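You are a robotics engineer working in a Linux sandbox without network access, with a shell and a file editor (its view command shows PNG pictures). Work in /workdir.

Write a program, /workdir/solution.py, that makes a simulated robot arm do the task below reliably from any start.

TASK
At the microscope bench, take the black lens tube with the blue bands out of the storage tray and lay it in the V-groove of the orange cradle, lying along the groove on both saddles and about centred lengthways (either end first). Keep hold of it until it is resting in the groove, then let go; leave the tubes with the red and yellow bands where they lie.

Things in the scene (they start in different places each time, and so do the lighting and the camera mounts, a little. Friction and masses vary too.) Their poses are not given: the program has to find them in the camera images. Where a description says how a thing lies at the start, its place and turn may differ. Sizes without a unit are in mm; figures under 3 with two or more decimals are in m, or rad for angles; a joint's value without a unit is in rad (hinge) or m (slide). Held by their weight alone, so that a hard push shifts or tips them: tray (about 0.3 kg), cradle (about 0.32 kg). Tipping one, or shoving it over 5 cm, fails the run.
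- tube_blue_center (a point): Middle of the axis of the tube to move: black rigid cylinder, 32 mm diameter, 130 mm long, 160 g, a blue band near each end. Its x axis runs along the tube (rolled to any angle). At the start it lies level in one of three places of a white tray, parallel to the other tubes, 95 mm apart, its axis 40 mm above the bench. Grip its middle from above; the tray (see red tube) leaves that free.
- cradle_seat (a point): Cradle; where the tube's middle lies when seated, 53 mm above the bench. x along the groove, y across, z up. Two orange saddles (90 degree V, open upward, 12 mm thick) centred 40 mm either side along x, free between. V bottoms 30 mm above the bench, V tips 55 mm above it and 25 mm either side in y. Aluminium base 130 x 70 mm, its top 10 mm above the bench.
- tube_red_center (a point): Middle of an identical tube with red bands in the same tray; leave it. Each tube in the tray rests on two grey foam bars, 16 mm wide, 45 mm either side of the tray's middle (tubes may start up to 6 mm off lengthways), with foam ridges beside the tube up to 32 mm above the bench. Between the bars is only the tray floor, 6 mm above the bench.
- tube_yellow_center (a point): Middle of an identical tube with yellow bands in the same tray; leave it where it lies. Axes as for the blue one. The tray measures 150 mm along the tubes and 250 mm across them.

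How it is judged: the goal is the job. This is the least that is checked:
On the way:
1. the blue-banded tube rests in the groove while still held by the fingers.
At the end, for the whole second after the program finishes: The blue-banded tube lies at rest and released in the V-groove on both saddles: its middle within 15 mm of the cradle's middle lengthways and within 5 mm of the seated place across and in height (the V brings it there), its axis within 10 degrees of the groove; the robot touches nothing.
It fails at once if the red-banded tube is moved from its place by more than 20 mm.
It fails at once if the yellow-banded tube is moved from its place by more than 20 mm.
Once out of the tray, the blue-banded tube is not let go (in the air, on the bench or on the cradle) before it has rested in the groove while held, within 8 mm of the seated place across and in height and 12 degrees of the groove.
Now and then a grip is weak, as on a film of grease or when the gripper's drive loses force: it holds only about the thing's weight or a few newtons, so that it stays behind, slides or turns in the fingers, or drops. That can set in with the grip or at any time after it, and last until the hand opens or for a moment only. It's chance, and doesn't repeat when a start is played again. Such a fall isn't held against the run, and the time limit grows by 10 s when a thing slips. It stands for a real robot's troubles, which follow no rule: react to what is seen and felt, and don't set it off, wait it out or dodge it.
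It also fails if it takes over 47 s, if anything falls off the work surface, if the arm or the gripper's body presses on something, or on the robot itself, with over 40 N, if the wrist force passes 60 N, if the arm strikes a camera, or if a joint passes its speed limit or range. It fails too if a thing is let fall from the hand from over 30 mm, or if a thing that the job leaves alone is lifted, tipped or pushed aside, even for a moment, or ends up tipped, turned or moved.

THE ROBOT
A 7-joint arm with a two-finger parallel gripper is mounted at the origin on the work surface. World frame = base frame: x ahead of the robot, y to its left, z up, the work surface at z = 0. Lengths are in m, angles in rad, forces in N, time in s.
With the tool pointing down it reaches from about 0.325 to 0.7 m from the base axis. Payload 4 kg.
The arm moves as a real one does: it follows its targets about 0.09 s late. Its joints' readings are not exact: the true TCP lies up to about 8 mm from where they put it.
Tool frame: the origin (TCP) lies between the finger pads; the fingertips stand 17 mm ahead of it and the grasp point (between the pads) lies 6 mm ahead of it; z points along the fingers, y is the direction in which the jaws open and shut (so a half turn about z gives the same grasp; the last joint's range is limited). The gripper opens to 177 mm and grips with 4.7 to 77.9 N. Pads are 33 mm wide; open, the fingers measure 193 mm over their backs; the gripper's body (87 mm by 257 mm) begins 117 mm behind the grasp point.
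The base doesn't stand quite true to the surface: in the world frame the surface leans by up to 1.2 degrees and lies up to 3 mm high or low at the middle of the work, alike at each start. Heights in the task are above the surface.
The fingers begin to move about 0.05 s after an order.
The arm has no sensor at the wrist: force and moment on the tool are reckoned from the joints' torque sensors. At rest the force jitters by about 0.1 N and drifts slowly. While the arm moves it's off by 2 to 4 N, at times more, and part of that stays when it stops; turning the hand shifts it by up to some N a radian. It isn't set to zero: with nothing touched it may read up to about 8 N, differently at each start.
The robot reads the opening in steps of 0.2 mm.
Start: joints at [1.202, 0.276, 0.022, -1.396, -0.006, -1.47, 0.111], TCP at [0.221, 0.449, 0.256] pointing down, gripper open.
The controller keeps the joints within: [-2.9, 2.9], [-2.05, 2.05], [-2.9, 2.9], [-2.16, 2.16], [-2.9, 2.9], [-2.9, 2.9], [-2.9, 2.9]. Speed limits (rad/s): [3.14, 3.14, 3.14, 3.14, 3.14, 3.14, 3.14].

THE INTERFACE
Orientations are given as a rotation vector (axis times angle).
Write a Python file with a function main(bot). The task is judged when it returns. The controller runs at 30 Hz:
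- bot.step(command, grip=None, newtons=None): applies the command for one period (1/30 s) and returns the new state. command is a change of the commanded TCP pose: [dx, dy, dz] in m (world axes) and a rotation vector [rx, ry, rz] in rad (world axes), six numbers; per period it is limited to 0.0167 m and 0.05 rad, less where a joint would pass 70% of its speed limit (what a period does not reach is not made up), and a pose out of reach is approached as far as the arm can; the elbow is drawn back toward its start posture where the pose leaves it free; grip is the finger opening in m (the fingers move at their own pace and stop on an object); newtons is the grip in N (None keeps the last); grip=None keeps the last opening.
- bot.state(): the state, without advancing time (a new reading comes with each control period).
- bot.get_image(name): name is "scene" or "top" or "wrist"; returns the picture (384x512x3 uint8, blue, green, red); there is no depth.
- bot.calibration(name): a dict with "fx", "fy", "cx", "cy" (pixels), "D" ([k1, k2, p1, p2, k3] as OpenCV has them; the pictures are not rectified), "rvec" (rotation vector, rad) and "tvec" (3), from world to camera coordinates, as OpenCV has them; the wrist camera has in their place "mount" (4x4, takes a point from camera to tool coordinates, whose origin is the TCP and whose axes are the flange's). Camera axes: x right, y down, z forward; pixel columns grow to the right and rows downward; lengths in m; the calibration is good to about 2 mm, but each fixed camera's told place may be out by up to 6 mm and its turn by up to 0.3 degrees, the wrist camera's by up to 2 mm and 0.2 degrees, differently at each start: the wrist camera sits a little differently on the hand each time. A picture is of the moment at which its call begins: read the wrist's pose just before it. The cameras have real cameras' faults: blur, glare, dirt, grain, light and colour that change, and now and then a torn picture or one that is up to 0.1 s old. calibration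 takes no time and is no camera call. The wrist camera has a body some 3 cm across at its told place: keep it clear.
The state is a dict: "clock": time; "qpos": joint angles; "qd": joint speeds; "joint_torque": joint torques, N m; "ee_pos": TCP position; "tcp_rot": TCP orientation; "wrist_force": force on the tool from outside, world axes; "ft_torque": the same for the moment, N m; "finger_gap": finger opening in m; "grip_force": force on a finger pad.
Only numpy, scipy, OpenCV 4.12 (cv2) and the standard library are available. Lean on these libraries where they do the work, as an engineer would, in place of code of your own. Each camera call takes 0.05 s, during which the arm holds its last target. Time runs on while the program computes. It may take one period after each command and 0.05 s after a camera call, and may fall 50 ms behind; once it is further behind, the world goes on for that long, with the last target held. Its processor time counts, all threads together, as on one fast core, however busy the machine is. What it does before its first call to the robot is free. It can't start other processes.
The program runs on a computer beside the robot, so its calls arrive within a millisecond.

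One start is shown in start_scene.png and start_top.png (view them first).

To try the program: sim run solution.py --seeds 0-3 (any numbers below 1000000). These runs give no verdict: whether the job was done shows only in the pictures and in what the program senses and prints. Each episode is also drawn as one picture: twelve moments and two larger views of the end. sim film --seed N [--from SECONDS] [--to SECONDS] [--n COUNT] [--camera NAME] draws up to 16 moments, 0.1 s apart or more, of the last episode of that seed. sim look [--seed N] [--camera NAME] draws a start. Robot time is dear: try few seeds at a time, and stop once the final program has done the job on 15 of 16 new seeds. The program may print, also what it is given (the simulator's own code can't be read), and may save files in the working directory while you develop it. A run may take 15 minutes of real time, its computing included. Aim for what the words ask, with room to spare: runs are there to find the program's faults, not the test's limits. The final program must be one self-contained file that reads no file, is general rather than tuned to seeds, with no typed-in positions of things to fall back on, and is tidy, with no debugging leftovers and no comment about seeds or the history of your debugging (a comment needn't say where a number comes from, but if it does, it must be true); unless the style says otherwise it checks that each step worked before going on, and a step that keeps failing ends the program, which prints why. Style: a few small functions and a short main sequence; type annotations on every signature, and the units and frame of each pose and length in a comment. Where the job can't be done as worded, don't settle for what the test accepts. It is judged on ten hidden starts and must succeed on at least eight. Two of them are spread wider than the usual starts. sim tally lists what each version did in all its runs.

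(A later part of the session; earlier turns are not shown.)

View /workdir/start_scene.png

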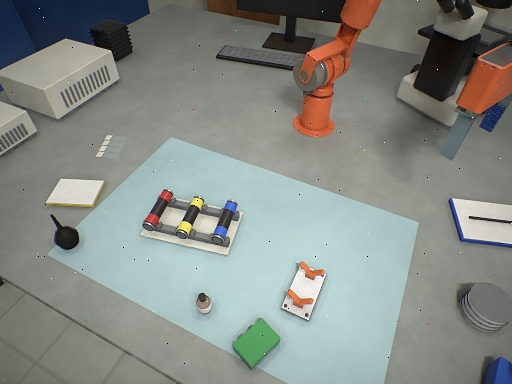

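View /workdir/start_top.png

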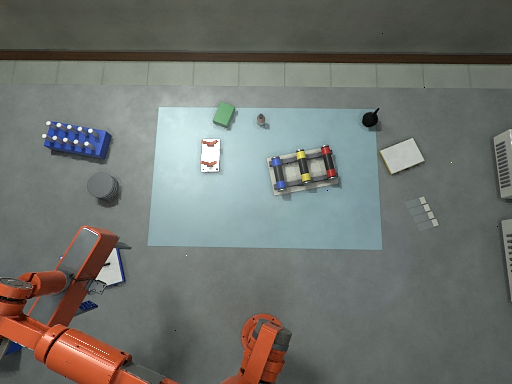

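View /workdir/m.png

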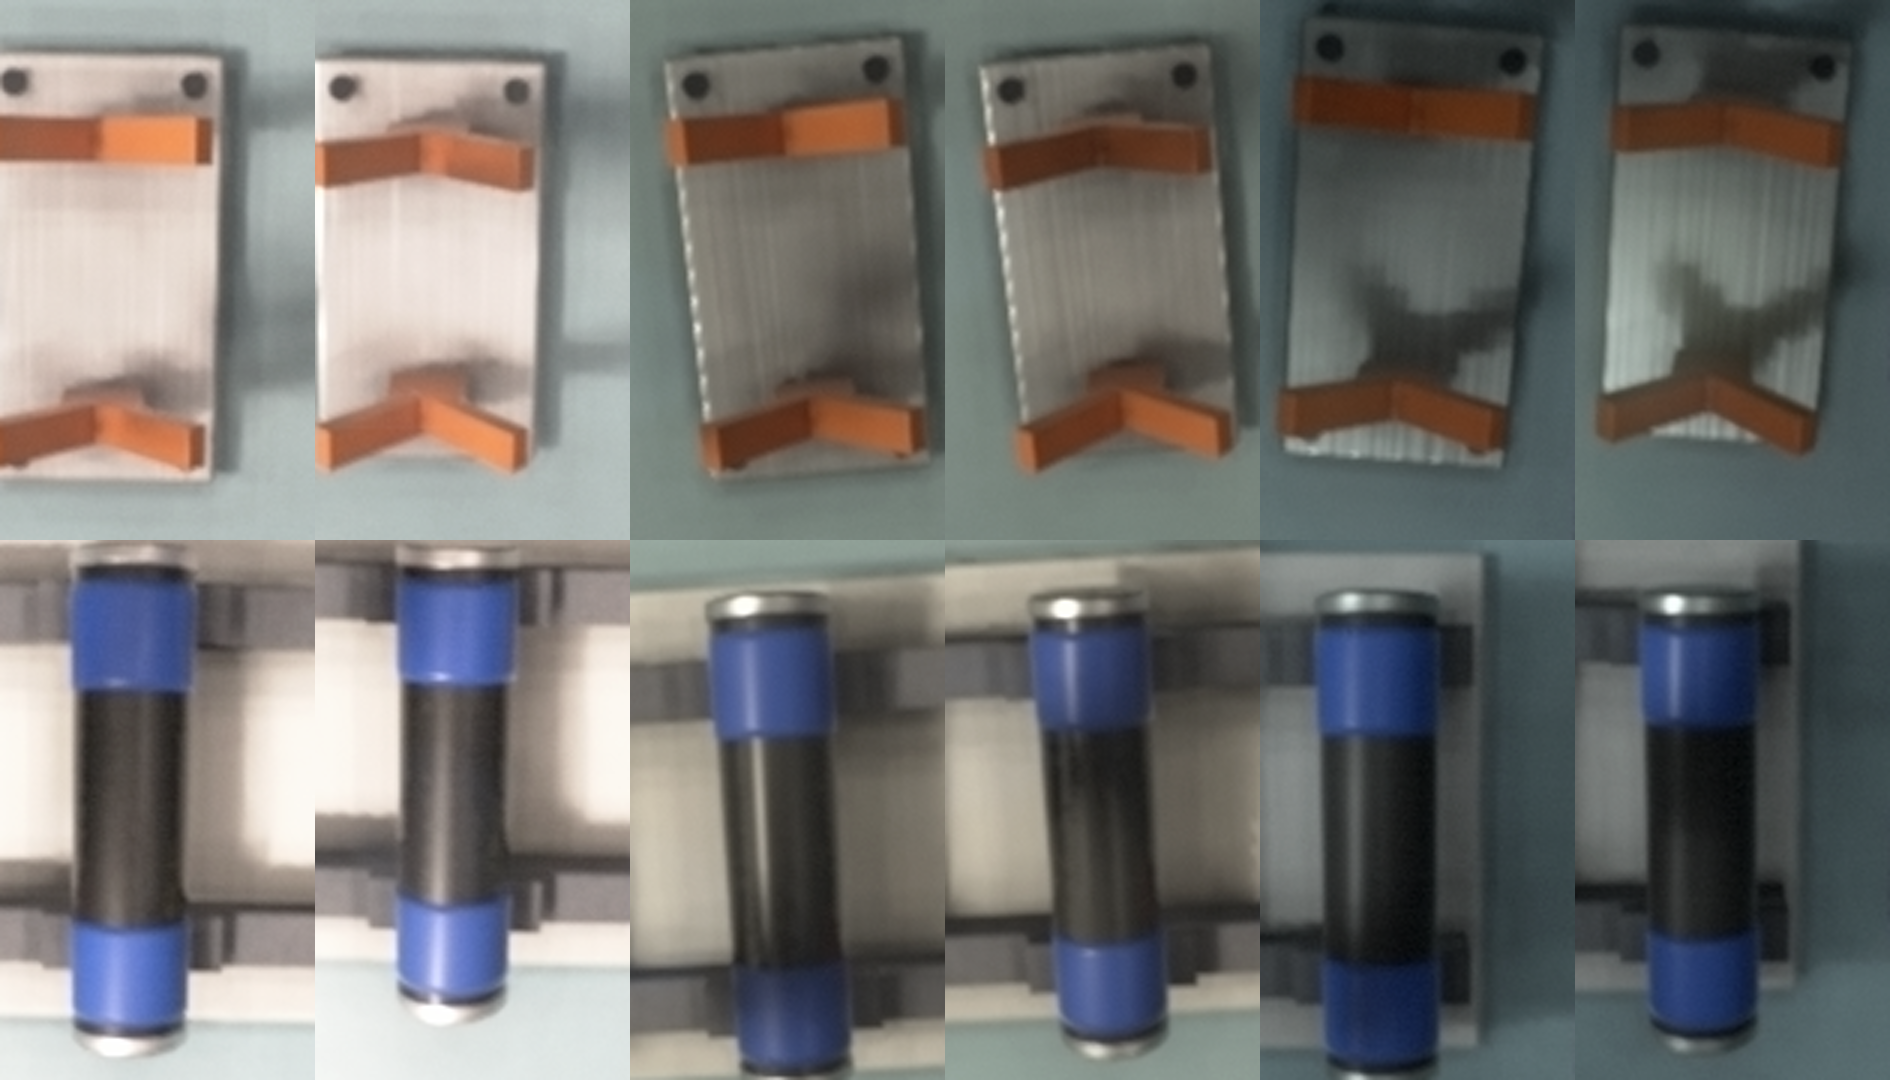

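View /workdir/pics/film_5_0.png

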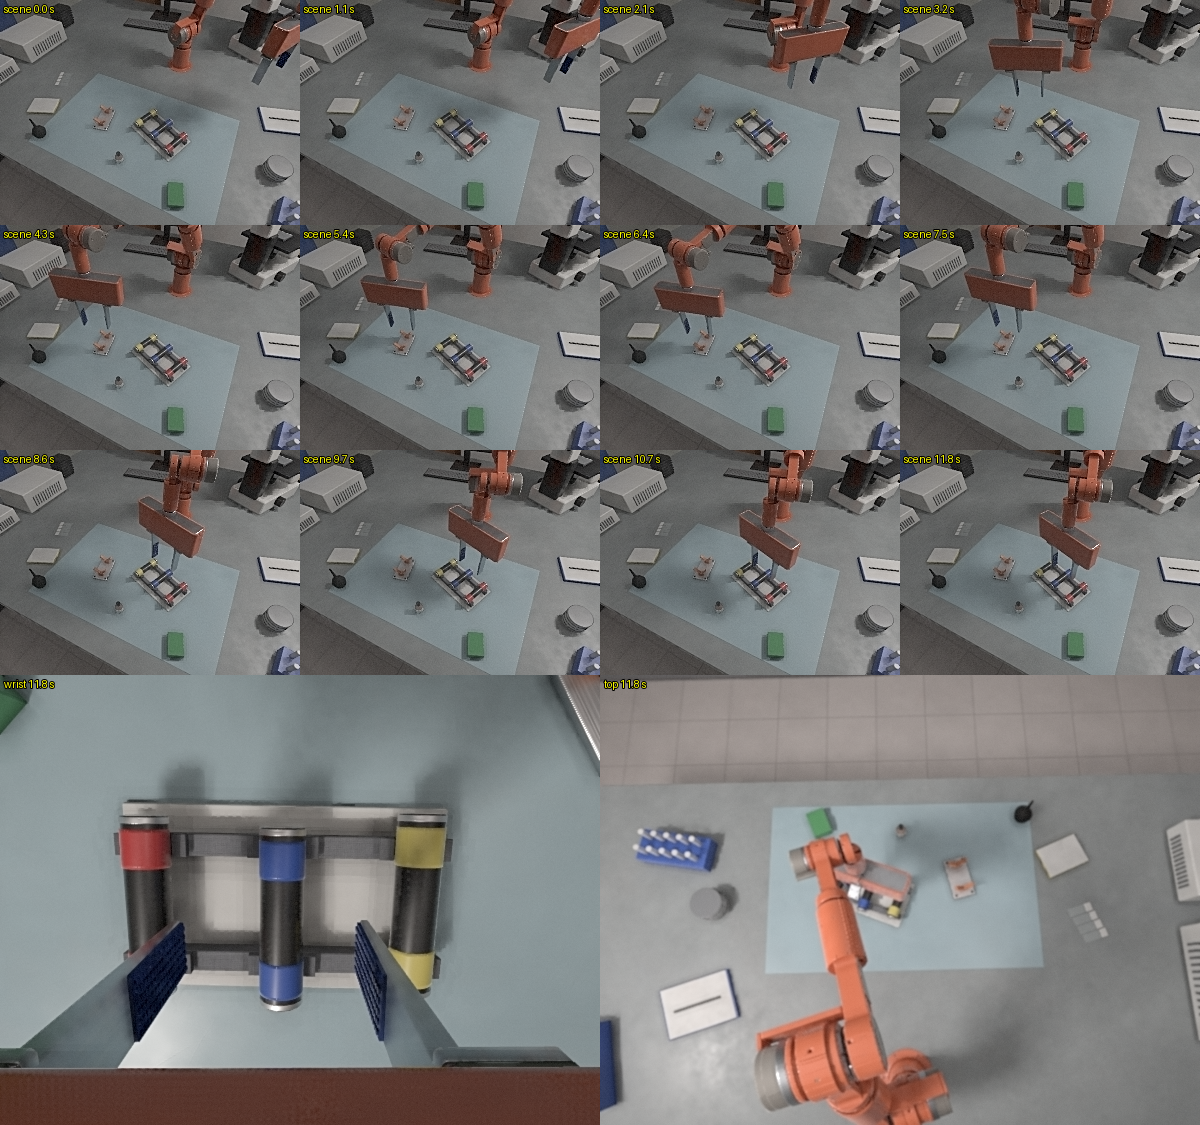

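```bash
cd /workdir; cat > per.py <<'E'
import numpy as np, cv2, pickle, glob, time
from scipy.optimize import least_squares
from scipy.spatial.transform import Rotation as Rot
from itertools import product
def T(p,r):
    m=np.eye(4);m[:3,:3]=r.as_matrix();m[:3,3]=p;return m
def ap(m,p): return p@m[:3,:3].T+m[:3,3]
def proj(P,p): q=ap(P,p);return q[...,:2]/q[...,2:]
def pose(v): return T(v[:3],Rot.from_euler('ZY',v[3:5]))
def view(im,c,s):
    K=np.array([[c['fx'],0,c['cx']],[0,c['fy'],c['cy']],[0,0,1]])
    return cv2.undistort(im,K,c['D']).astype(np.float32),K@np.linalg.inv(T(s['ee_pos'],Rot.from_rotvec(s['tcp_rot']))@c['mount'])[:3]
def tube(a=.030,b=.058,r=.0163):
    t=np.linspace(0,2*np.pi,32,endpoint=False)
    return [np.array([(s*x,r*np.cos(u),r*np.sin(u)) for x in(a,b) for u in t]) for s in(-1,1)]
def cradle(t=.0057,w=.012,h=.006,hp=.006):
    out=[]
    for s in(-1,1):
        for k in(-1,1):
            out.append(np.array([(s*.04+x,k*y,z-.053) for x in(-h,h) for y,z in[(0,.03),(.025,.055),(.025+t,.055-t),(t,.03-t)]]))
        out.append(np.array([(s*.04+x,y,z-.053) for x in(-hp,hp) for y in(-w,w) for z in(.01,.028)]))
    return out
def outline(parts,P):
    pts=[];nor=[];ref=[];mask=np.zeros((384,512),np.uint8)
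    for j,p in enumerate(parts):
        uv=proj(P,p);i=cv2.convexHull(uv.astype(np.float32),returnPoints=False).ravel()
        cv2.fillConvexPoly(mask,np.round(uv[i]).astype(np.int32),1)
        for a,b in zip(i,np.roll(i,-1)):
            d=uv[b]-uv[a];L=np.hypot(*d);n=int(L/2.5)+1
            for t in (np.arange(n)+.5)/n: pts.append(p[a]+t*(p[b]-p[a]));nor.append([d[1]/L,-d[0]/L]);ref.append((j,a,b,t))
    pts=np.array(pts);nor=np.array(nor);o=np.round(proj(P,pts)+2*nor).astype(int)
    k=mask[o[:,1].clip(0,383),o[:,0].clip(0,511)]==0
    return pts[k],nor[k],[r for r,q in zip(ref,k) if q]
def edges(ev,uv,n,R):
    s=np.arange(-R,R+.1,.25);g=(uv[:,None]+s[:,None]*n[:,None]).astype(np.float32)
    pr=cv2.remap(ev,g,None,cv2.INTER_CUBIC);d=pr[:,:-8]-pr[:,8:];k=d.argmax(1)
    return uv+s[4:-4][k][:,None]*n,d.max(1)
def fit(views,mk,x0,dims,col,free=False):
    x=np.r_[x0,dims]; nd=len(dims)
    evs=[cv2.GaussianBlur(im@np.float32(col),(0,0),.8) for im,_ in views]
    for R in(16,10,6,4,4):
        M=[]
        for ev,(im,P) in zip(evs,views):
            PP=P@pose(x);p,n,ref=outline(mk(*x[5:]),PP);e,w=edges(ev,proj(PP,p),n,R);M.append((P,p,n,e,np.clip(w/np.median(w),0,1),ref))
        def res(y):
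            parts=mk(*y[5:]);r=[]
            for P,p,n,e,w,ref in M:
                if free: p=np.array([parts[j][a]+t*(parts[j][b]-parts[j][a]) for j,a,b,t in ref])
                r.append(w*((proj(P@pose(y),p)-e)*n).sum(1))
            return np.r_[np.concatenate(r),y[4]*(1 if mk is tube else 1e2),(y[5:]-dims)*(1 if free and R<10 else 1e5)]
        o=least_squares(res,x,loss='soft_l1',f_scale=.5,x_scale=.001);x=o.x
    return x,np.median(abs(o.fun)),M
if __name__=='__main__':
  np.set_printoptions(precision=1,suppress=True,linewidth=150);rows=[]
  for f in sorted(glob.glob('data/q_*')):
    d=pickle.load(open(f,'rb'));V=[view(im,d['cal']['wrist'],s) for _,s,im in d['views']];row=[]
    for o,vs,mk,dims,col,z in((d['c'],V[:3],cradle,[.0057,.012,.006,.006],(-.5,-.5,1),.053),(d['t'],V[3:],tube,[.030,.058,.0163],(1,-1,0),.04)):
        x0=[o[1],o[2],z,o[3],0]
        x,r,M=fit(vs,mk,x0,dims,col);x,r,M=fit(vs,mk,x[:5],dims,col,True);print(mk.__name__,'free',x*1e3,round(r,2))
        for v,m in zip(vs[1:],M[1:]):
            im=cv2.resize(v[0].astype(np.uint8),None,fx=3,fy=3,interpolation=cv2.INTER_CUBIC);uv=proj(m[0]@pose(x),m[1])
            for q in uv: cv2.circle(im,tuple(np.round(q*3+1).astype(int)),1,(0,255,0),-1)
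            c=(uv.min(0)+uv.max(0))*1.5;row.append(cv2.getRectSubPix(im,(300,480),tuple(c)))
        for s in([0,1,2],[0],[1],[2]):
            y,r,_=fit([vs[i] for i in s],mk,x[:5],dims,col);print('   ',s,y[:5]*1e3,round(r,2))
    rows.append(np.hstack(row))
  cv2.imwrite('m.png',np.vstack(rows))
E
python3 per.py
```

View /workdir/m.png

```text
cradle free [ 588.6 -183.1   49.9  241.5   49.2    4.7   11.8    5.3    5.6] 0.45
    [0, 1, 2] [ 588.4 -183.2   48.1  242.    51.8] 0.67
    [0] [ 587.7 -183.1   44.8  247.5   78. ] 0.46
    [1] [ 588.3 -182.8   48.5  241.4   33.4] 0.39
    [2] [ 587.5 -183.5   44.1  245.    73.8] 0.5
tube free [ 543.9  102.1   53.1 -365.6  231.    30.4   52.6   14.4] 0.8
    [0, 1, 2] [ 539.7  104.7   26.6 -372.2   70.9] 0.66
    [0] [ 537.5  105.7   20.1 -369.   177.2] 0.47
    [1] [ 541.1  104.3   26.7 -371.4  102.7] 0.27
    [2] [ 536.9  106.    19.8 -365.8  206.2] 0.46
cradle free [ 549.6 -137.4   50.4 -440.2   38.3    4.6   12.3    5.5    5.9] 0.44
    [0, 1, 2] [ 549.4 -137.7   48.8 -436.6   43. ] 0.52
    [0] [ 549.2 -137.3   46.2 -435.7   74.5] 0.48
    [1] [ 549.5 -137.5   49.4 -436.3   30.5] 0.4
    [2] [ 548.9 -137.2   46.3 -438.2   54.7] 0.49
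tube free [ 593.8  181.9   41.8 -293.5   85.9   30.5   54.3   15.1] 0.59
    [0, 1, 2] [ 591.1  183.4   24.3 -290.6  157.2] 0.53
    [0] [ 587.7  185.2   16.7 -283.5  227.8] 0.5
    [1] [ 592.3  182.8   27.1 -298.8    9.6] 0.33
    [2] [ 589.1  184.2   21.5 -294.2   93.1] 0.44
cradle free [420.9 200.9  54.3 -84.1  34.9   4.9  11.4   5.3   5.2] 0.47
    [0, 1, 2] [420.8 201.   52.3 -82.7  35.6] 0.69
    [0] [420.5 200.8  48.9 -85.7  76.5] 0.5
    [1] [420.9 200.8  52.7 -81.8  16.3] 0.44
    [2] [419.7 201.7  47.9 -80.   71.6] 0.6
tube free [ 635.7 -242.1   53.   708.6  266.2   29.9   51.6   14.6] 0.82
    [0, 1, 2] [ 627.6 -246.3   17.7  706.6  265.8] 0.99
    [0] [ 627.2 -246.9   15.3  706.1  240. ] 0.52
    [1] [ 630.6 -243.6   23.4  694.9   97.5] 0.25
    [2] [ 625.9 -247.9   13.3  713.6  263.1] 0.71
```

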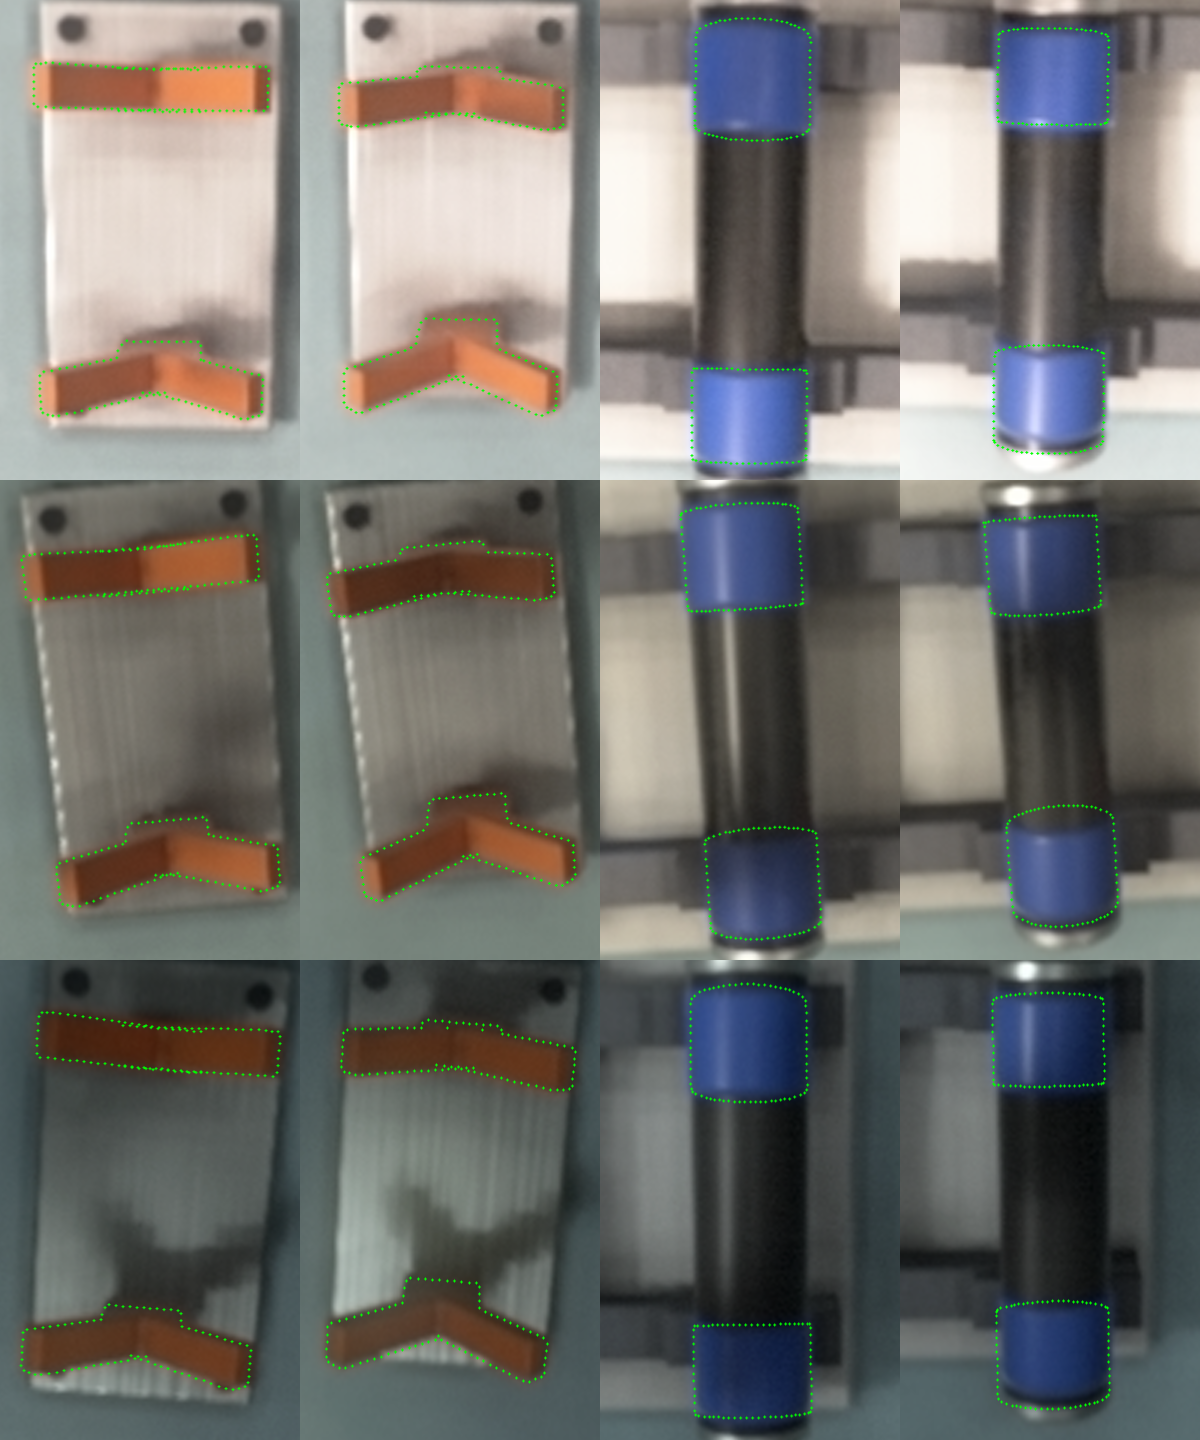

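```bash
cd /workdir; python3 - <<'E'
s=open('per.py').read()
a=s.index('def tube');b=s.index('def cradle')
s=s[:a]+'''def tube(P,a=.030,b=.058,r=.0163):
    eye=-np.linalg.solve(P[:,:3],P[:,3]);t=np.arctan2(eye[2],eye[1])+np.linspace(-1,1,13)*np.arccos(r/np.hypot(*eye[1:]))
    return [np.array([(s*x,r*np.cos(u),r*np.sin(u)) for x,tt in((a,t),(b,t[::-1])) for u in tt]) for s in(-1,1)]
'''+s[b:]
s=s.replace("def cradle(t","def cradle(P,t")
s=s.replace("i=cv2.convexHull(uv.astype(np.float32),returnPoints=False).ravel()","""i=cv2.convexHull(uv.astype(np.float32),returnPoints=False).ravel()
        if len(p)==26: i=np.arange(26)[::1 if cv2.contourArea(uv.astype(np.float32),True)>0 else -1]""")
s=s.replace("fillConvexPoly(mask,np.round(uv[i]).astype(np.int32),1)","fillPoly(mask,[np.round(uv[i]).astype(np.int32)],1)")
s=s.replace("outline(mk(*x[5:]),PP)","outline(mk(PP,*x[5:]),PP)").replace("parts=mk(*y[5:]);r=[]","r=[]").replace("if free: p=","if free: parts=mk(P@pose(x),*y[5:]);p=")
s=s.replace("(1 if mk is tube else 1e2)","(1 if mk is tube else 1e4)")
open('per.py','w').write(s)
E
python3 per.py
```

View /workdir/m.png

```text
cradle free [ 588.2 -183.5   51.4  237.     0.     4.6   11.7    5.3    5.6] 0.48
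    [0, 1, 2] [ 588.  -183.6   49.7  238.8    0. ] 0.71
    [0] [ 587.3 -183.8   48.3  238.5    0. ] 0.6
    [1] [ 587.9 -183.    49.5  239.7    0. ] 0.45
    [2] [ 587.4 -183.9   47.8  239.4    0. ] 0.7
tube free [ 542.2  103.3   38.2 -375.7   18.1   29.8   56.1   15.2] 0.25
    [0, 1, 2] [ 541.   103.9   30.  -376.5    1.7] 0.52
    [0] [ 539.3  104.8   24.9 -373.    52.5] 0.27
    [1] [ 541.2  104.1   28.  -375.3   43.9] 0.43
    [2] [ 538.6  105.    24.9 -372.    79.2] 0.29
cradle free [ 549.3 -137.4   51.6 -443.1    0.     4.4   11.8    5.4    5.8] 0.49
    [0, 1, 2] [ 548.9 -137.5   50.  -437.9    0. ] 0.59
    [0] [ 548.4 -137.2   48.7 -437.5    0. ] 0.77
    [1] [ 549.1 -137.3   50.  -435.2    0. ] 0.46
    [2] [ 548.4 -137.3   48.7 -439.7    0. ] 0.69
tube free [ 593.5  182.2   35.2 -298.4   27.1   29.9   56.2   15.6] 0.28
    [0, 1, 2] [ 592.2  182.7   28.4 -299.2   10.8] 0.44
    [0] [ 590.6  183.7   23.3 -298.9   50.8] 0.41
    [1] [ 591.9  182.9   24.9 -294.7   89.1] 0.27
    [2] [ 590.7  183.3   26.  -298.    37.7] 0.42
cradle free [420.6 201.   55.3 -84.5   0.    4.8  11.2   5.3   6. ] 0.46
    [0, 1, 2] [420.5 201.   53.2 -83.5   0. ] 0.64
    [0] [419.5 200.8  50.6 -86.4   0. ] 0.52
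    [1] [420.6 200.8  52.9 -82.4   0. ] 0.47
    [2] [419.1 201.6  50.  -81.6   0. ] 0.6
tube free [ 633.2 -243.3   36.   690.4   14.1   29.5   55.8   15.5] 0.27
    [0, 1, 2] [ 631.9 -244.    28.8  688.4  -20.7] 0.5
    [0] [ 630.7 -244.9   24.7  690.7   11.7] 0.35
    [1] [ 630.8 -243.5   24.9  692.4   57.5] 0.37
    [2] [ 630.3 -245.6   24.8  692.    27.3] 0.44
```

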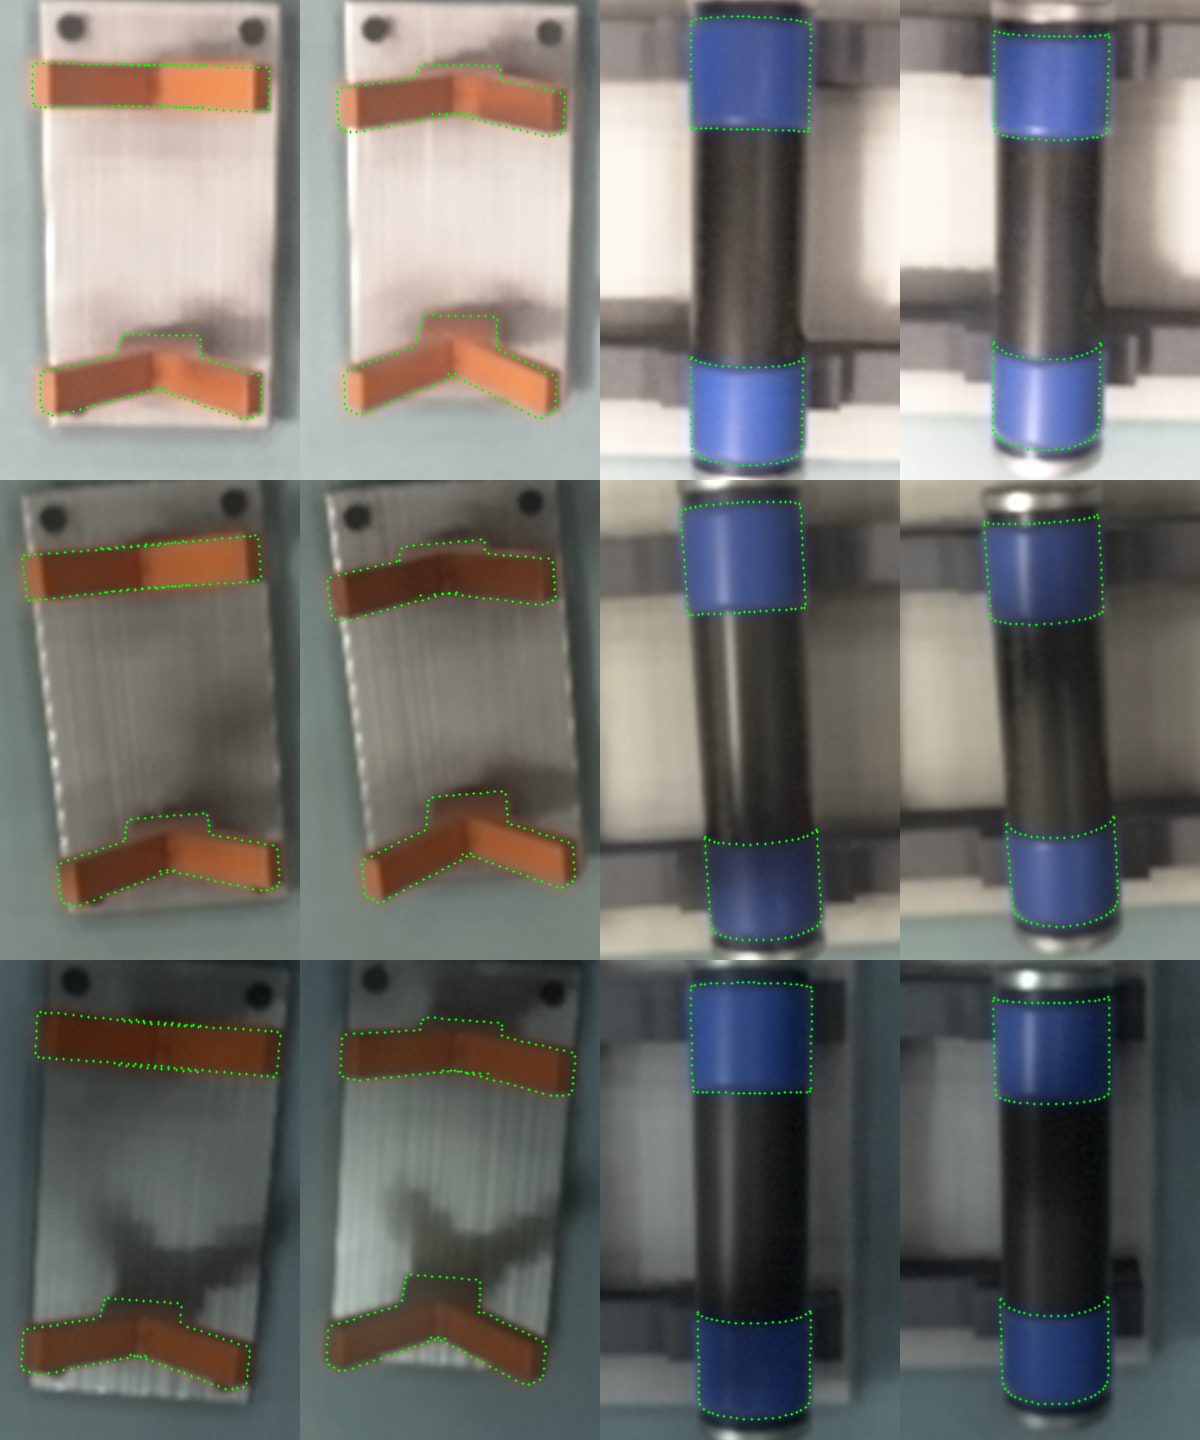

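```bash
cd /workdir; cat > solution.py <<'E'
"""Move the blue-banded lens tube from its tray into the V-groove of the orange cradle.

The fixed cameras find both things roughly, the wrist camera measures them, and the
tube is lowered by feel. Lengths are in m, angles in rad, forces in N. A pose is a
4x4 matrix, in the world frame unless its comment says otherwise. The x axis of the
tube and of the seat runs along them, and their z axis points up.
"""
from dataclasses import dataclass
from itertools import product
from typing import Any, Callable

import cv2
import numpy as np
from scipy.optimize import least_squares
from scipy.spatial.transform import Rotation

Array = np.ndarray
Robot = Any

RATE = 30                                  # control periods per s
TUBE_DIAMETER = 0.032                      # m
TRAY_HEIGHT, SEAT_HEIGHT = 0.040, 0.053    # m, the tube's axis above the bench
FINGERTIP = 0.017                          # m along tool z
HOVER = 0.075                              # m, TCP above the thing it looks at
CARRY = 0.050                              # m, carried tube's axis above the seat
LOOK_GAP, GRASP_GAP = 0.110, 0.066         # m, finger openings
FIRM, LIGHT = 35.0, 10.0                   # N, grip for carrying and for seating
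TOUCH, BUMP = 4.0, 12.0                    # N upward on the tool
FAST, STEADY, CREEP = 0.35, 0.18, 0.012    # m/s
TRIES = 4
DOWN = np.diag([1.0, -1.0, -1.0, 1.0])     # pose of a tool pointing down, in a thing's frame


class StepFailed(Exception):
    """A step did not have the effect it should have had."""


# ---------------------------------------------------------------- geometry

def make_pose(values: Array) -> Array:
    """Pose(s) from (..., 5) values x, y, z (m), yaw, pitch (rad), in the values' frame."""
    values = np.asarray(values, float)
    pose = np.zeros(values.shape[:-1] + (4, 4))
    pose[..., :3, :3] = Rotation.from_euler("ZY", values[..., 3:]).as_matrix()
    pose[..., :3, 3], pose[..., 3, 3] = values[..., :3], 1
    return pose


def pose_values(pose: Array) -> Array:
    """x, y, z (m), yaw, pitch (rad) of a pose, in the pose's frame; roll is dropped."""
    ax, ay, az = pose[:3, 0]
    return np.r_[pose[:3, 3], np.arctan2(ay, ax), -np.arcsin(az)]


def shift(x: float = 0, y: float = 0, z: float = 0) -> Array:
    """A translation (m): in the world frame left of a pose, in the pose's own right of it."""
    return make_pose([x, y, z, 0, 0])


def grid(*axes: Any) -> Array:
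    """Poses for all combinations of x, y, z (m), yaw, pitch (rad), in the values' frame."""
    return make_pose(np.stack(np.meshgrid(*axes), -1).reshape(-1, 5))


def outward(pose: Array) -> Array:
    """A thing's world pose, end for end if needed so that x points away from the base."""
    return pose if pose[:2, 0] @ pose[:2, 3] >= 0 else pose @ make_pose([0, 0, 0, np.pi, 0])


def tcp_pose(state: dict) -> Array:
    """World pose (m) of the tool."""
    pose = shift(*state["ee_pos"])
    pose[:3, :3] = Rotation.from_rotvec(state["tcp_rot"]).as_matrix()
    return pose


def project(camera: Array, points: Array) -> Array:
    """Pixels of (n, 3) points (m), given in the frame of the (..., 3, 4) camera matrix."""
    rays = points @ np.swapaxes(camera[..., :3], -1, -2) + camera[..., None, :, 3]
    return rays[..., :2] / rays[..., 2:]


# ---------------------------------------------------------------- models

@dataclass
class Model:
    """A thing known by two coloured parts, one towards each end."""
    name: str
    colour: Callable[[Array], Array]          # blue-green-red picture -> strength of the colour
    outline: Callable[[Array], list[Array]]   # camera matrix -> polygons (m), thing's frame
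    on: Array                                 # (n, 3) points (m, thing's frame) on the +x part
    off: Array                                # (n, 3) points (m, thing's frame) around it
    pitches: Array                            # rad, pitches it may lie at


def blueness(image: Array) -> Array:
    """Excess of blue over green."""
    return image[..., 0] - image[..., 1]


def orangeness(image: Array) -> Array:
    """Excess of red over green, discounted for red and for yellow."""
    blue, green, red = cv2.split(image)
    return np.clip(np.minimum(red - green, 3 * (green - blue)), 0, None)


def band_outlines(camera: Array) -> list[Array]:
    """The side of each band that faces the camera (m, tube frame)."""
    radius, inner, outer = 0.0156, 0.030, 0.056
    _, y, z = -np.linalg.solve(camera[:, :3], camera[:, 3])
    turn = np.arctan2(z, y) + np.linspace(-1, 1, 13) * np.arccos(radius / np.hypot(y, z))
    arc = radius * np.c_[0 * turn, np.cos(turn), np.sin(turn)]
    return [np.r_[arc + [end * inner, 0, 0], arc[::-1] + [end * outer, 0, 0]] for end in (-1, 1)]


def saddle_outlines(camera: Array) -> list[Array]:
    """The silhouettes of each saddle's post and two arms (m, seat frame)."""
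    arm = np.array([(0, 0.030), (0.025, 0.055), (0.0296, 0.0504), (0.0046, 0.0254)])  # y, height
    post = np.array(list(product((-0.0115, 0.0115), (0.010, 0.028))))
    outlines = []
    for middle, section in product((-0.040, 0.040), (arm, arm * [-1, 1], post)):
        solid = np.array([(middle + x, y, height - SEAT_HEIGHT)
                          for x in (-0.0054, 0.0054) for y, height in section])
        hull = cv2.convexHull(project(camera, solid).astype(np.float32), returnPoints=False)
        outlines.append(solid[hull.ravel()])
    return outlines


TUBE = Model("tube", blueness, band_outlines,
             on=np.array([(0.043, 0, 0.014)]),
             off=np.array([(0.010, 0, 0.014), (0.078, 0, 0.014),
                           (0.043, 0.036, 0), (0.043, -0.036, 0)]),
             pitches=np.radians([-30, -15, 0, 15, 30]))
CRADLE = Model("cradle", orangeness, saddle_outlines,
               on=np.array([(0.040, 0.020, -0.006), (0.040, 0, -0.023), (0.040, -0.020, -0.006)]),
               off=np.array([(0, 0, -0.023), (0.075, 0, -0.023),
                             (0.040, 0.050, -0.006), (0.040, -0.050, -0.006)]),
               pitches=np.zeros(1))


# ---------------------------------------------------------------- seeing

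@dataclass
class View:
    image: Array    # rectified, float
    camera: Array   # 3x4, world (m) to pixels
    clear: Array    # 1 where the hand does not hide the scene


def hand_mask(camera: Array, gap: float, shape: tuple) -> Array:
    """0 on fingers and gripper body, else 1. camera: tool frame (m) to pixels; gap in m."""
    boxes = [((-0.018, 0.018), (side * (gap / 2 - 0.001), side * (gap / 2 + 0.012)), (-0.111, 0.018))
             for side in (-1, 1)] + [((-0.044, 0.044), (-0.129, 0.129), (-0.130, -0.111))]
    mask = np.ones(shape, np.uint8)
    for box in boxes:
        corners = project(camera, np.array(list(product(*box)))).round().astype(np.int32)
        cv2.fillConvexPoly(mask, cv2.convexHull(corners), 0)
    return cv2.erode(mask, np.ones((5, 5)))


def take_view(bot: Robot, name: str = "wrist") -> View:
    """The median of three pictures, against grain and tears. The arm must be at rest."""
    calibration, state = bot.calibration(name), bot.state()
    tool = tcp_pose(state)
    a, b, c = (bot.get_image(name) for _ in range(3))
    image = np.maximum(np.minimum(a, b), np.minimum(np.maximum(a, b), c))
    lens = np.array([[calibration["fx"], 0, calibration["cx"]],
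                     [0, calibration["fy"], calibration["cy"]], [0, 0, 1]])
    if "mount" in calibration:
        camera = lens @ np.linalg.inv(tool @ calibration["mount"])[:3]
    else:
        camera = lens @ np.c_[cv2.Rodrigues(calibration["rvec"])[0], calibration["tvec"]]
    return View(cv2.undistort(image, lens, calibration["D"]).astype(np.float32), camera,
                hand_mask(camera @ tool, state["finger_gap"], image.shape[:2]))


def sample(image: Array, pixels: Array) -> Array:
    """Nearest values of a one-channel image at (..., 2) pixels; 0 outside it."""
    column, row = np.moveaxis((pixels + 1.5).astype(np.int32), -1, 0)
    return np.pad(image, 1)[row.clip(0, image.shape[0] + 1), column.clip(0, image.shape[1] + 1)]


def search(views: list[View], model: Model, candidates: Array) -> Array:
    """The candidate world pose (m) at which both coloured parts stand out most."""
    blur = 0.006  # m, at the thing
    points, count = np.r_[model.on, model.off], len(model.on)
    score = np.zeros(len(candidates))
    for view in views:
        depth = view.camera[2] @ candidates[len(candidates) // 2, :, 3]
        focal = np.linalg.norm(np.cross(view.camera[0, :3], view.camera[2, :3]))
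        balanced = view.image / np.median(view.image[::8, ::8], axis=(0, 1)).astype(np.float32)
        colour = model.colour(balanced) / (cv2.transform(balanced, np.ones((1, 3))) + 0.5)
        colour = cv2.GaussianBlur(colour.clip(0) * view.clear, (0, 0), blur * focal / depth)
        cameras = (view.camera @ candidates).astype(np.float32)
        ends = [sample(colour, project(cameras, np.float32(points * [end, 1, 1]))) for end in (-1, 1)]
        score += np.minimum(*(e[:, :count].mean(1) - e[:, count:].mean(1) for e in ends))
    return candidates[score.argmax()]


def outline_points(view: View, model: Model, pose: Array) -> tuple[Array, Array]:
    """Visible outline points (m, thing's frame) at a world pose, and outward pixel normals."""
    camera, free = view.camera @ pose, view.clear.copy()
    points, normals = [], []
    for polygon in model.outline(camera):
        pixels = project(camera, polygon).astype(np.float32)
        cv2.fillPoly(free, [pixels.round().astype(np.int32)], 0)
        sides = np.roll(pixels, -1, 0) - pixels
        sides *= np.sign(cv2.contourArea(pixels, oriented=True))
        for start, end, (du, dv) in zip(polygon, np.roll(polygon, -1, 0), sides):
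            length = np.hypot(du, dv) + 1e-9
            count = int(length / 3) + 1
            points += [start + (end - start) * (i + 0.5) / count for i in range(count)]
            normals += [(dv / length, -du / length)] * count
    points, normals = np.array(points), np.array(normals)
    seen = sample(free, project(camera, points) + 2 * normals) > 0
    if seen.sum() < 30:
        raise StepFailed(f"the {model.name} is out of sight")
    return points[seen], normals[seen]


def find_edges(view: View, model: Model, pose: Array, reach: float) -> tuple[Array, ...]:
    """Outline points and normals at a world pose (m), with the pixel and the strength of
    the steepest fall in colour within `reach` pixels of each."""
    points, normals = outline_points(view, model, pose)
    steps = np.arange(-reach - 1, reach + 1.1, 0.25)
    lines = project(view.camera @ pose, points)[:, None] + steps[:, None] * normals[:, None]
    colour = cv2.GaussianBlur(model.colour(view.image), (0, 0), 0.8) * view.clear
    profile = cv2.remap(colour, lines.astype(np.float32), None, cv2.INTER_CUBIC)
    fall = profile[:, :-8] - profile[:, 8:]
    return points, normals, lines[np.arange(len(lines)), fall.argmax(1) + 4], fall.max(1)


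def fit(views: list[View], model: Model, guess: Array) -> Array:
    """World pose (m) that lays the model's outline on the colour edges, near a guessed one."""
    values = pose_values(guess)
    levelling = 1.0 if model.pitches.any() else 1e4
    for reach in (12, 8, 5, 3):
        edges = [find_edges(view, model, make_pose(values), reach) for view in views]
        strength = np.concatenate([e[3] for e in edges])
        weight = np.clip(strength / max(np.median(strength), 1), 0, 1)

        def misses(trial: Array) -> Array:
            pose = make_pose(trial)
            return np.concatenate([((project(view.camera @ pose, points) - pixels) * normals).sum(1)
                                   for view, (points, normals, pixels, _) in zip(views, edges)])

        values = least_squares(lambda v: np.r_[weight * misses(v), levelling * v[4]], values,
                               loss="soft_l1", f_scale=0.5, x_scale="jac", max_nfev=12).x
    agreement = np.mean((abs(misses(values)) < 1.5) & (strength > 3))
    if agreement < 0.55:
        raise StepFailed(f"the pictures do not match the {model.name} ({agreement:.0%} of its outline)")
    return make_pose(values)


def survey(views: list[View], model: Model, heights: list[float]) -> Array:
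    """Rough world pose (m) of a level thing, anywhere ahead of the arm, at one of the heights."""
    candidates = grid(np.arange(0.2, 0.8, 0.01), np.arange(-0.5, 0.5, 0.01), heights,
                      np.radians(np.arange(-90, 90, 10)), 0)
    return outward(search(views, model, candidates))


def measure(bot: Robot, model: Model, rough: Array) -> Array:
    """World pose (m) of a thing, from two wrist views over its rough world pose."""
    level = make_pose(pose_values(outward(rough)) * [1, 1, 1, 1, 0])
    views = []
    for back in (0.06, 0):
        move(bot, level @ shift(-back, 0, HOVER) @ DOWN, FAST, grip=LOOK_GAP)
        views.append(take_view(bot))
    near = np.arange(-0.036, 0.037, 0.006)
    candidates = level @ grid(near, near, near[::2], np.radians(np.arange(-18, 19, 6)), model.pitches)
    return fit(views, model, search(views, model, candidates))


def measure_held(bot: Robot) -> Array:
    """Pose (m) of the held tube in the tool frame, however it has slid or turned."""
    tool, views = tcp_pose(bot.state()), [take_view(bot)]
    candidates = tool @ DOWN @ grid(np.arange(-0.048, 0.049, 0.004), 0, np.arange(-0.024, 0.025, 0.006),
                                    0, np.radians(np.arange(-60, 61, 6)))
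    return np.linalg.inv(tool) @ fit(views, TUBE, search(views, TUBE, candidates))


# ---------------------------------------------------------------- moving

def gripping(state: dict) -> bool:
    """Whether the fingers are shut on something as thick as the tube."""
    return abs(state["finger_gap"] - TUBE_DIAMETER) < 0.004


def wait(bot: Robot, seconds: float, grip: float | None = None, newtons: float | None = None) -> dict:
    """Hold still, optionally with a new finger opening (m) or force (N); gives the last state."""
    return [bot.step(np.zeros(6), grip=grip, newtons=newtons) for _ in range(round(seconds * RATE))][-1]


def move(bot: Robot, goal: Array, speed: float, grip: float | None = None,
         holding: bool = False, guarded: bool = False) -> None:
    """Take the tool smoothly to a world pose (m) at a top speed (m/s), and let it settle.
    holding: stop if the tube is lost. guarded: stop if the tool lands on something."""
    start = bot.state()
    turn = Rotation.from_matrix(goal[:3, :3]) * Rotation.from_rotvec(start["tcp_rot"]).inv()
    change = np.r_[goal[:3, 3] - start["ee_pos"], turn.as_rotvec()]
    seconds = max(np.pi / 2 * np.linalg.norm(change[:3]) / speed, 1.3 * turn.magnitude(), 0.4)
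    progress = (1 - np.cos(np.linspace(0, np.pi, round(seconds * RATE) + 1))) / 2
    for share in np.r_[np.diff(progress), np.zeros(8)]:
        state = bot.step(share * change, grip=grip)
        if holding and not gripping(state):
            raise StepFailed("the tube slipped out of the fingers")
        if guarded and state["wrist_force"][2] - start["wrist_force"][2] > BUMP:
            raise StepFailed("the fingers landed on something")


def rise(bot: Robot, height: float, speed: float, holding: bool = False) -> None:
    """Move straight up until the TCP is at least at a world height (m)."""
    tool = tcp_pose(bot.state())
    if tool[2, 3] < height:
        move(bot, shift(z=height - tool[2, 3]) @ tool, speed, holding=holding)


def creep_down(bot: Robot, distance: float) -> bool:
    """Lower the tool by at most a distance (m), until it is felt to bear on something."""
    forces = []
    for _ in range(round(distance / CREEP * RATE)):
        state = bot.step([0, 0, -CREEP / RATE, 0, 0, 0])
        if not gripping(state):
            raise StepFailed("the tube slipped out of the fingers")
        forces.append(state["wrist_force"][2])
        if len(forces) > 10 and forces[-1] - np.median(forces[5:10]) > TOUCH:
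            return True
    return False


# ---------------------------------------------------------------- the job

def is_seated(tube: Array, seat: Array, lengthways: float) -> bool:
    """Whether the tube lies in the groove, centred within `lengthways` (m); world poses."""
    offset = np.linalg.inv(seat) @ tube
    return bool(np.all(abs(offset[:3, 3]) < [lengthways, 0.003, 0.0045])
                and abs(offset[0, 0]) > np.cos(np.radians(6)))


def pick(bot: Robot, tube: Array, seat: Array) -> None:
    """Grip the tube's middle from above and lift it to carrying height; world poses (m)."""
    values = pose_values(outward(tube))
    if abs(values[4]) < np.radians(4):
        values[4] = 0
    above_bench = tube[2, 3] - (seat[2, 3] - SEAT_HEIGHT)
    tips_below_axis = np.clip(above_bench - 0.016, 0.009, 0.021)
    grasp = make_pose(values) @ shift(z=FINGERTIP - tips_below_axis) @ DOWN
    move(bot, grasp @ shift(z=-0.055), STEADY, grip=GRASP_GAP)
    move(bot, grasp, STEADY / 2, guarded=True)
    if np.linalg.norm(bot.state()["ee_pos"] - grasp[:3, 3]) > 0.005:
        raise StepFailed("the tube is out of reach")
    if not gripping(wait(bot, 0.8, grip=0, newtons=FIRM)):
        raise StepFailed("the fingers did not shut on the tube")
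    rise(bot, max(seat[2, 3] + CARRY, tube[2, 3] + 0.025), STEADY / 2, holding=True)


def place(bot: Robot, seat: Array) -> None:
    """Carry the held tube to the seat (world pose, m) and lower it until it rests there."""
    for _ in range(TRIES):
        held = measure_held(bot)
        move(bot, shift(z=CARRY) @ seat @ np.linalg.inv(held), STEADY, holding=True)
        held = measure_held(bot)
        move(bot, shift(z=0.010) @ seat @ np.linalg.inv(held), STEADY / 2, holding=True, guarded=True)
        wait(bot, 0.1, newtons=LIGHT)
        felt = creep_down(bot, 0.018)
        state = wait(bot, 0.3)
        if gripping(state) and is_seated(tcp_pose(state) @ measure_held(bot), seat, 0.03):
            return
        wait(bot, 0.2, newtons=FIRM)
        rise(bot, seat[2, 3] + CARRY, STEADY, holding=True)
    raise StepFailed("the tube does not come to rest in the groove")


def let_go(bot: Robot, seat: Array) -> None:
    """Open the fingers and withdraw upward, to hovering height over the seat (world pose, m)."""
    if wait(bot, 0.6, grip=GRASP_GAP)["finger_gap"] < TUBE_DIAMETER + 0.010:
        raise StepFailed("the fingers did not open")
    rise(bot, seat[2, 3] + HOVER, STEADY)


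def main(bot: Robot) -> None:
    views = [take_view(bot, name) for name in ("top", "scene")]
    seat, tube = survey(views, CRADLE, [SEAT_HEIGHT]), survey(views, TUBE, [TRAY_HEIGHT])
    seat = measure(bot, CRADLE, seat)
    tube = measure(bot, TUBE, tube)
    pick(bot, tube, seat)
    place(bot, seat)
    let_go(bot, seat)
    print(is_seated(measure(bot, TUBE, seat), seat, 0.01))
E
cat > harness.txt <<'E'

# ===== development harness
import pickle, os, traceback
np.set_printoptions(precision=1,suppress=True,linewidth=160)
_main=main; LOG=[]; FITS=[]; B=[None]
class Rec:
    def __init__(s,b): s.b=b; s.w=False; s.drop=None
    def __getattr__(s,n): return getattr(s.b,n)
    def step(s,c,grip=None,newtons=None):
        st=s.b.step(c,grip=grip,newtons=newtons); LOG.append((np.array(c),grip,newtons,st)); return st
_fit=fit
def fit(views,model,guess):
    st=B[0].state(); rec=[model.name,[View(v.image.astype(np.uint8),v.camera,v.clear) for v in views],guess,None,st]; FITS.append(rec)
    p=_fit(views,model,guess); rec[3]=p
    print(f"{st['clock']:.1f} {model.name} guess",pose_values(guess)*1e3,'fit',pose_values(p)*1e3,'tool',pose_values(DOWN@np.linalg.inv(tcp_pose(st))@p)*1e3)
    return p
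_seated=is_seated
def is_seated(t,s,*a):
    r=_seated(t,s,*a); print('  seated',r,pose_values(np.linalg.inv(s)@t)*1e3); return r
_sv=survey; SV=[]
def survey(views,model,h):
    r=_sv(views,model,h); SV.append((model.name,[View(v.image.astype(np.uint8),v.camera,v.clear) for v in views],r)); print('survey',model.name,pose_values(r)*1e3); return r
#EXTRA
def main(bot):
    B[0]=bot; key=int(abs(bot.calibration('top')['tvec'][0])*1e7)%100000
    try: _main(Rec(bot))
    except Exception: print(traceback.format_exc())
    print('key',key)
    pickle.dump(dict(log=LOG,fits=FITS,sv=SV,key=key),open(f'data/r_{key}.pkl','wb'))
E
cat > off.py <<'E'
import pickle,glob,time
from solution import *
np.set_printoptions(precision=1,suppress=True,linewidth=160)
class Fake:
    def __init__(s,cal,st,im): s.c,s.s,s.i=cal,st,im
    def calibration(s,n): return s.c[n]
    def state(s): return s.s
    def get_image(s,n): return s.i[n]
s0=pickle.load(open(glob.glob('data/p_*')[0],'rb'))['s'];out=[]
for f in sorted(glob.glob('data/q_*')):
    d=pickle.load(open(f,'rb'));b=Fake(d['cal'],s0,d['ims']);V=[take_view(b,n) for n in('top','scene')]
    W=[take_view(Fake(d['cal'],s,{'wrist':im})) for _,s,im in d['views']]
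    for m,h,w in((CRADLE,.053,W[1:3]),(TUBE,.04,W[4:])):
        t=time.time();r=survey(V,m,[h]);t1=time.time()
        near = np.arange(-0.036, 0.037, 0.006)
        g=search(w,m,r @ grid(near, near, near[::2], np.radians(np.arange(-18, 19, 6)), m.pitches));t2=time.time();p=fit(w,m,g)
        print(m.name,pose_values(r)*1e3,pose_values(g)*1e3,pose_values(p)*1e3,np.diff([t,t1,t2,time.time()])*1e3)
    out.append(np.hstack([v.image*(.6+.4*v.clear[...,None]) for v in V+W[5:]]))
cv2.imwrite('m.png',np.vstack(out).astype(np.uint8))
E
python3 off.py
```

View /workdir/m.png

```text
cradle [ 600.  -180.    53.   174.5   -0. ] [ 588.2 -182.1   53.   279.3   -0. ] [ 588.2 -183.3   51.8  233.1    0. ] [353.3  37.2  41.1]
tube [ 540.   100.    40.  -349.1    0. ] [ 540.   100.    40.  -349.1  261.8] [ 542.1  103.4   37.  -378.2   13.8] [257.4 101.9  26.7]
cradle [ 560.  -130.    53.  -523.6    0. ] [ 548.8 -137.4   41.  -418.9   -0. ] [ 549.3 -137.6   52.5 -443.4    0. ] [219.3  24.7  31.6]
tube [ 600.   190.    40.  -349.1    0. ] [ 590.3  180.8   52.  -244.3  523.6] [ 593.6  182.1   34.8 -296.1   16.9] [180.5  70.3  24.6]
cradle [420. 210.  53.   0.  -0.] [ 420.   198.    53.  -104.7   -0. ] [420.6 200.7  54.9 -81.6   0. ] [225.8  24.3  30.9]
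tube [ 640.  -230.    40.   698.1   -0. ] [ 633.9 -250.8   40.   698.1  523.6] [ 632.9 -242.9   34.8  680.9  -16.8] [175.   71.8  27.5]
```

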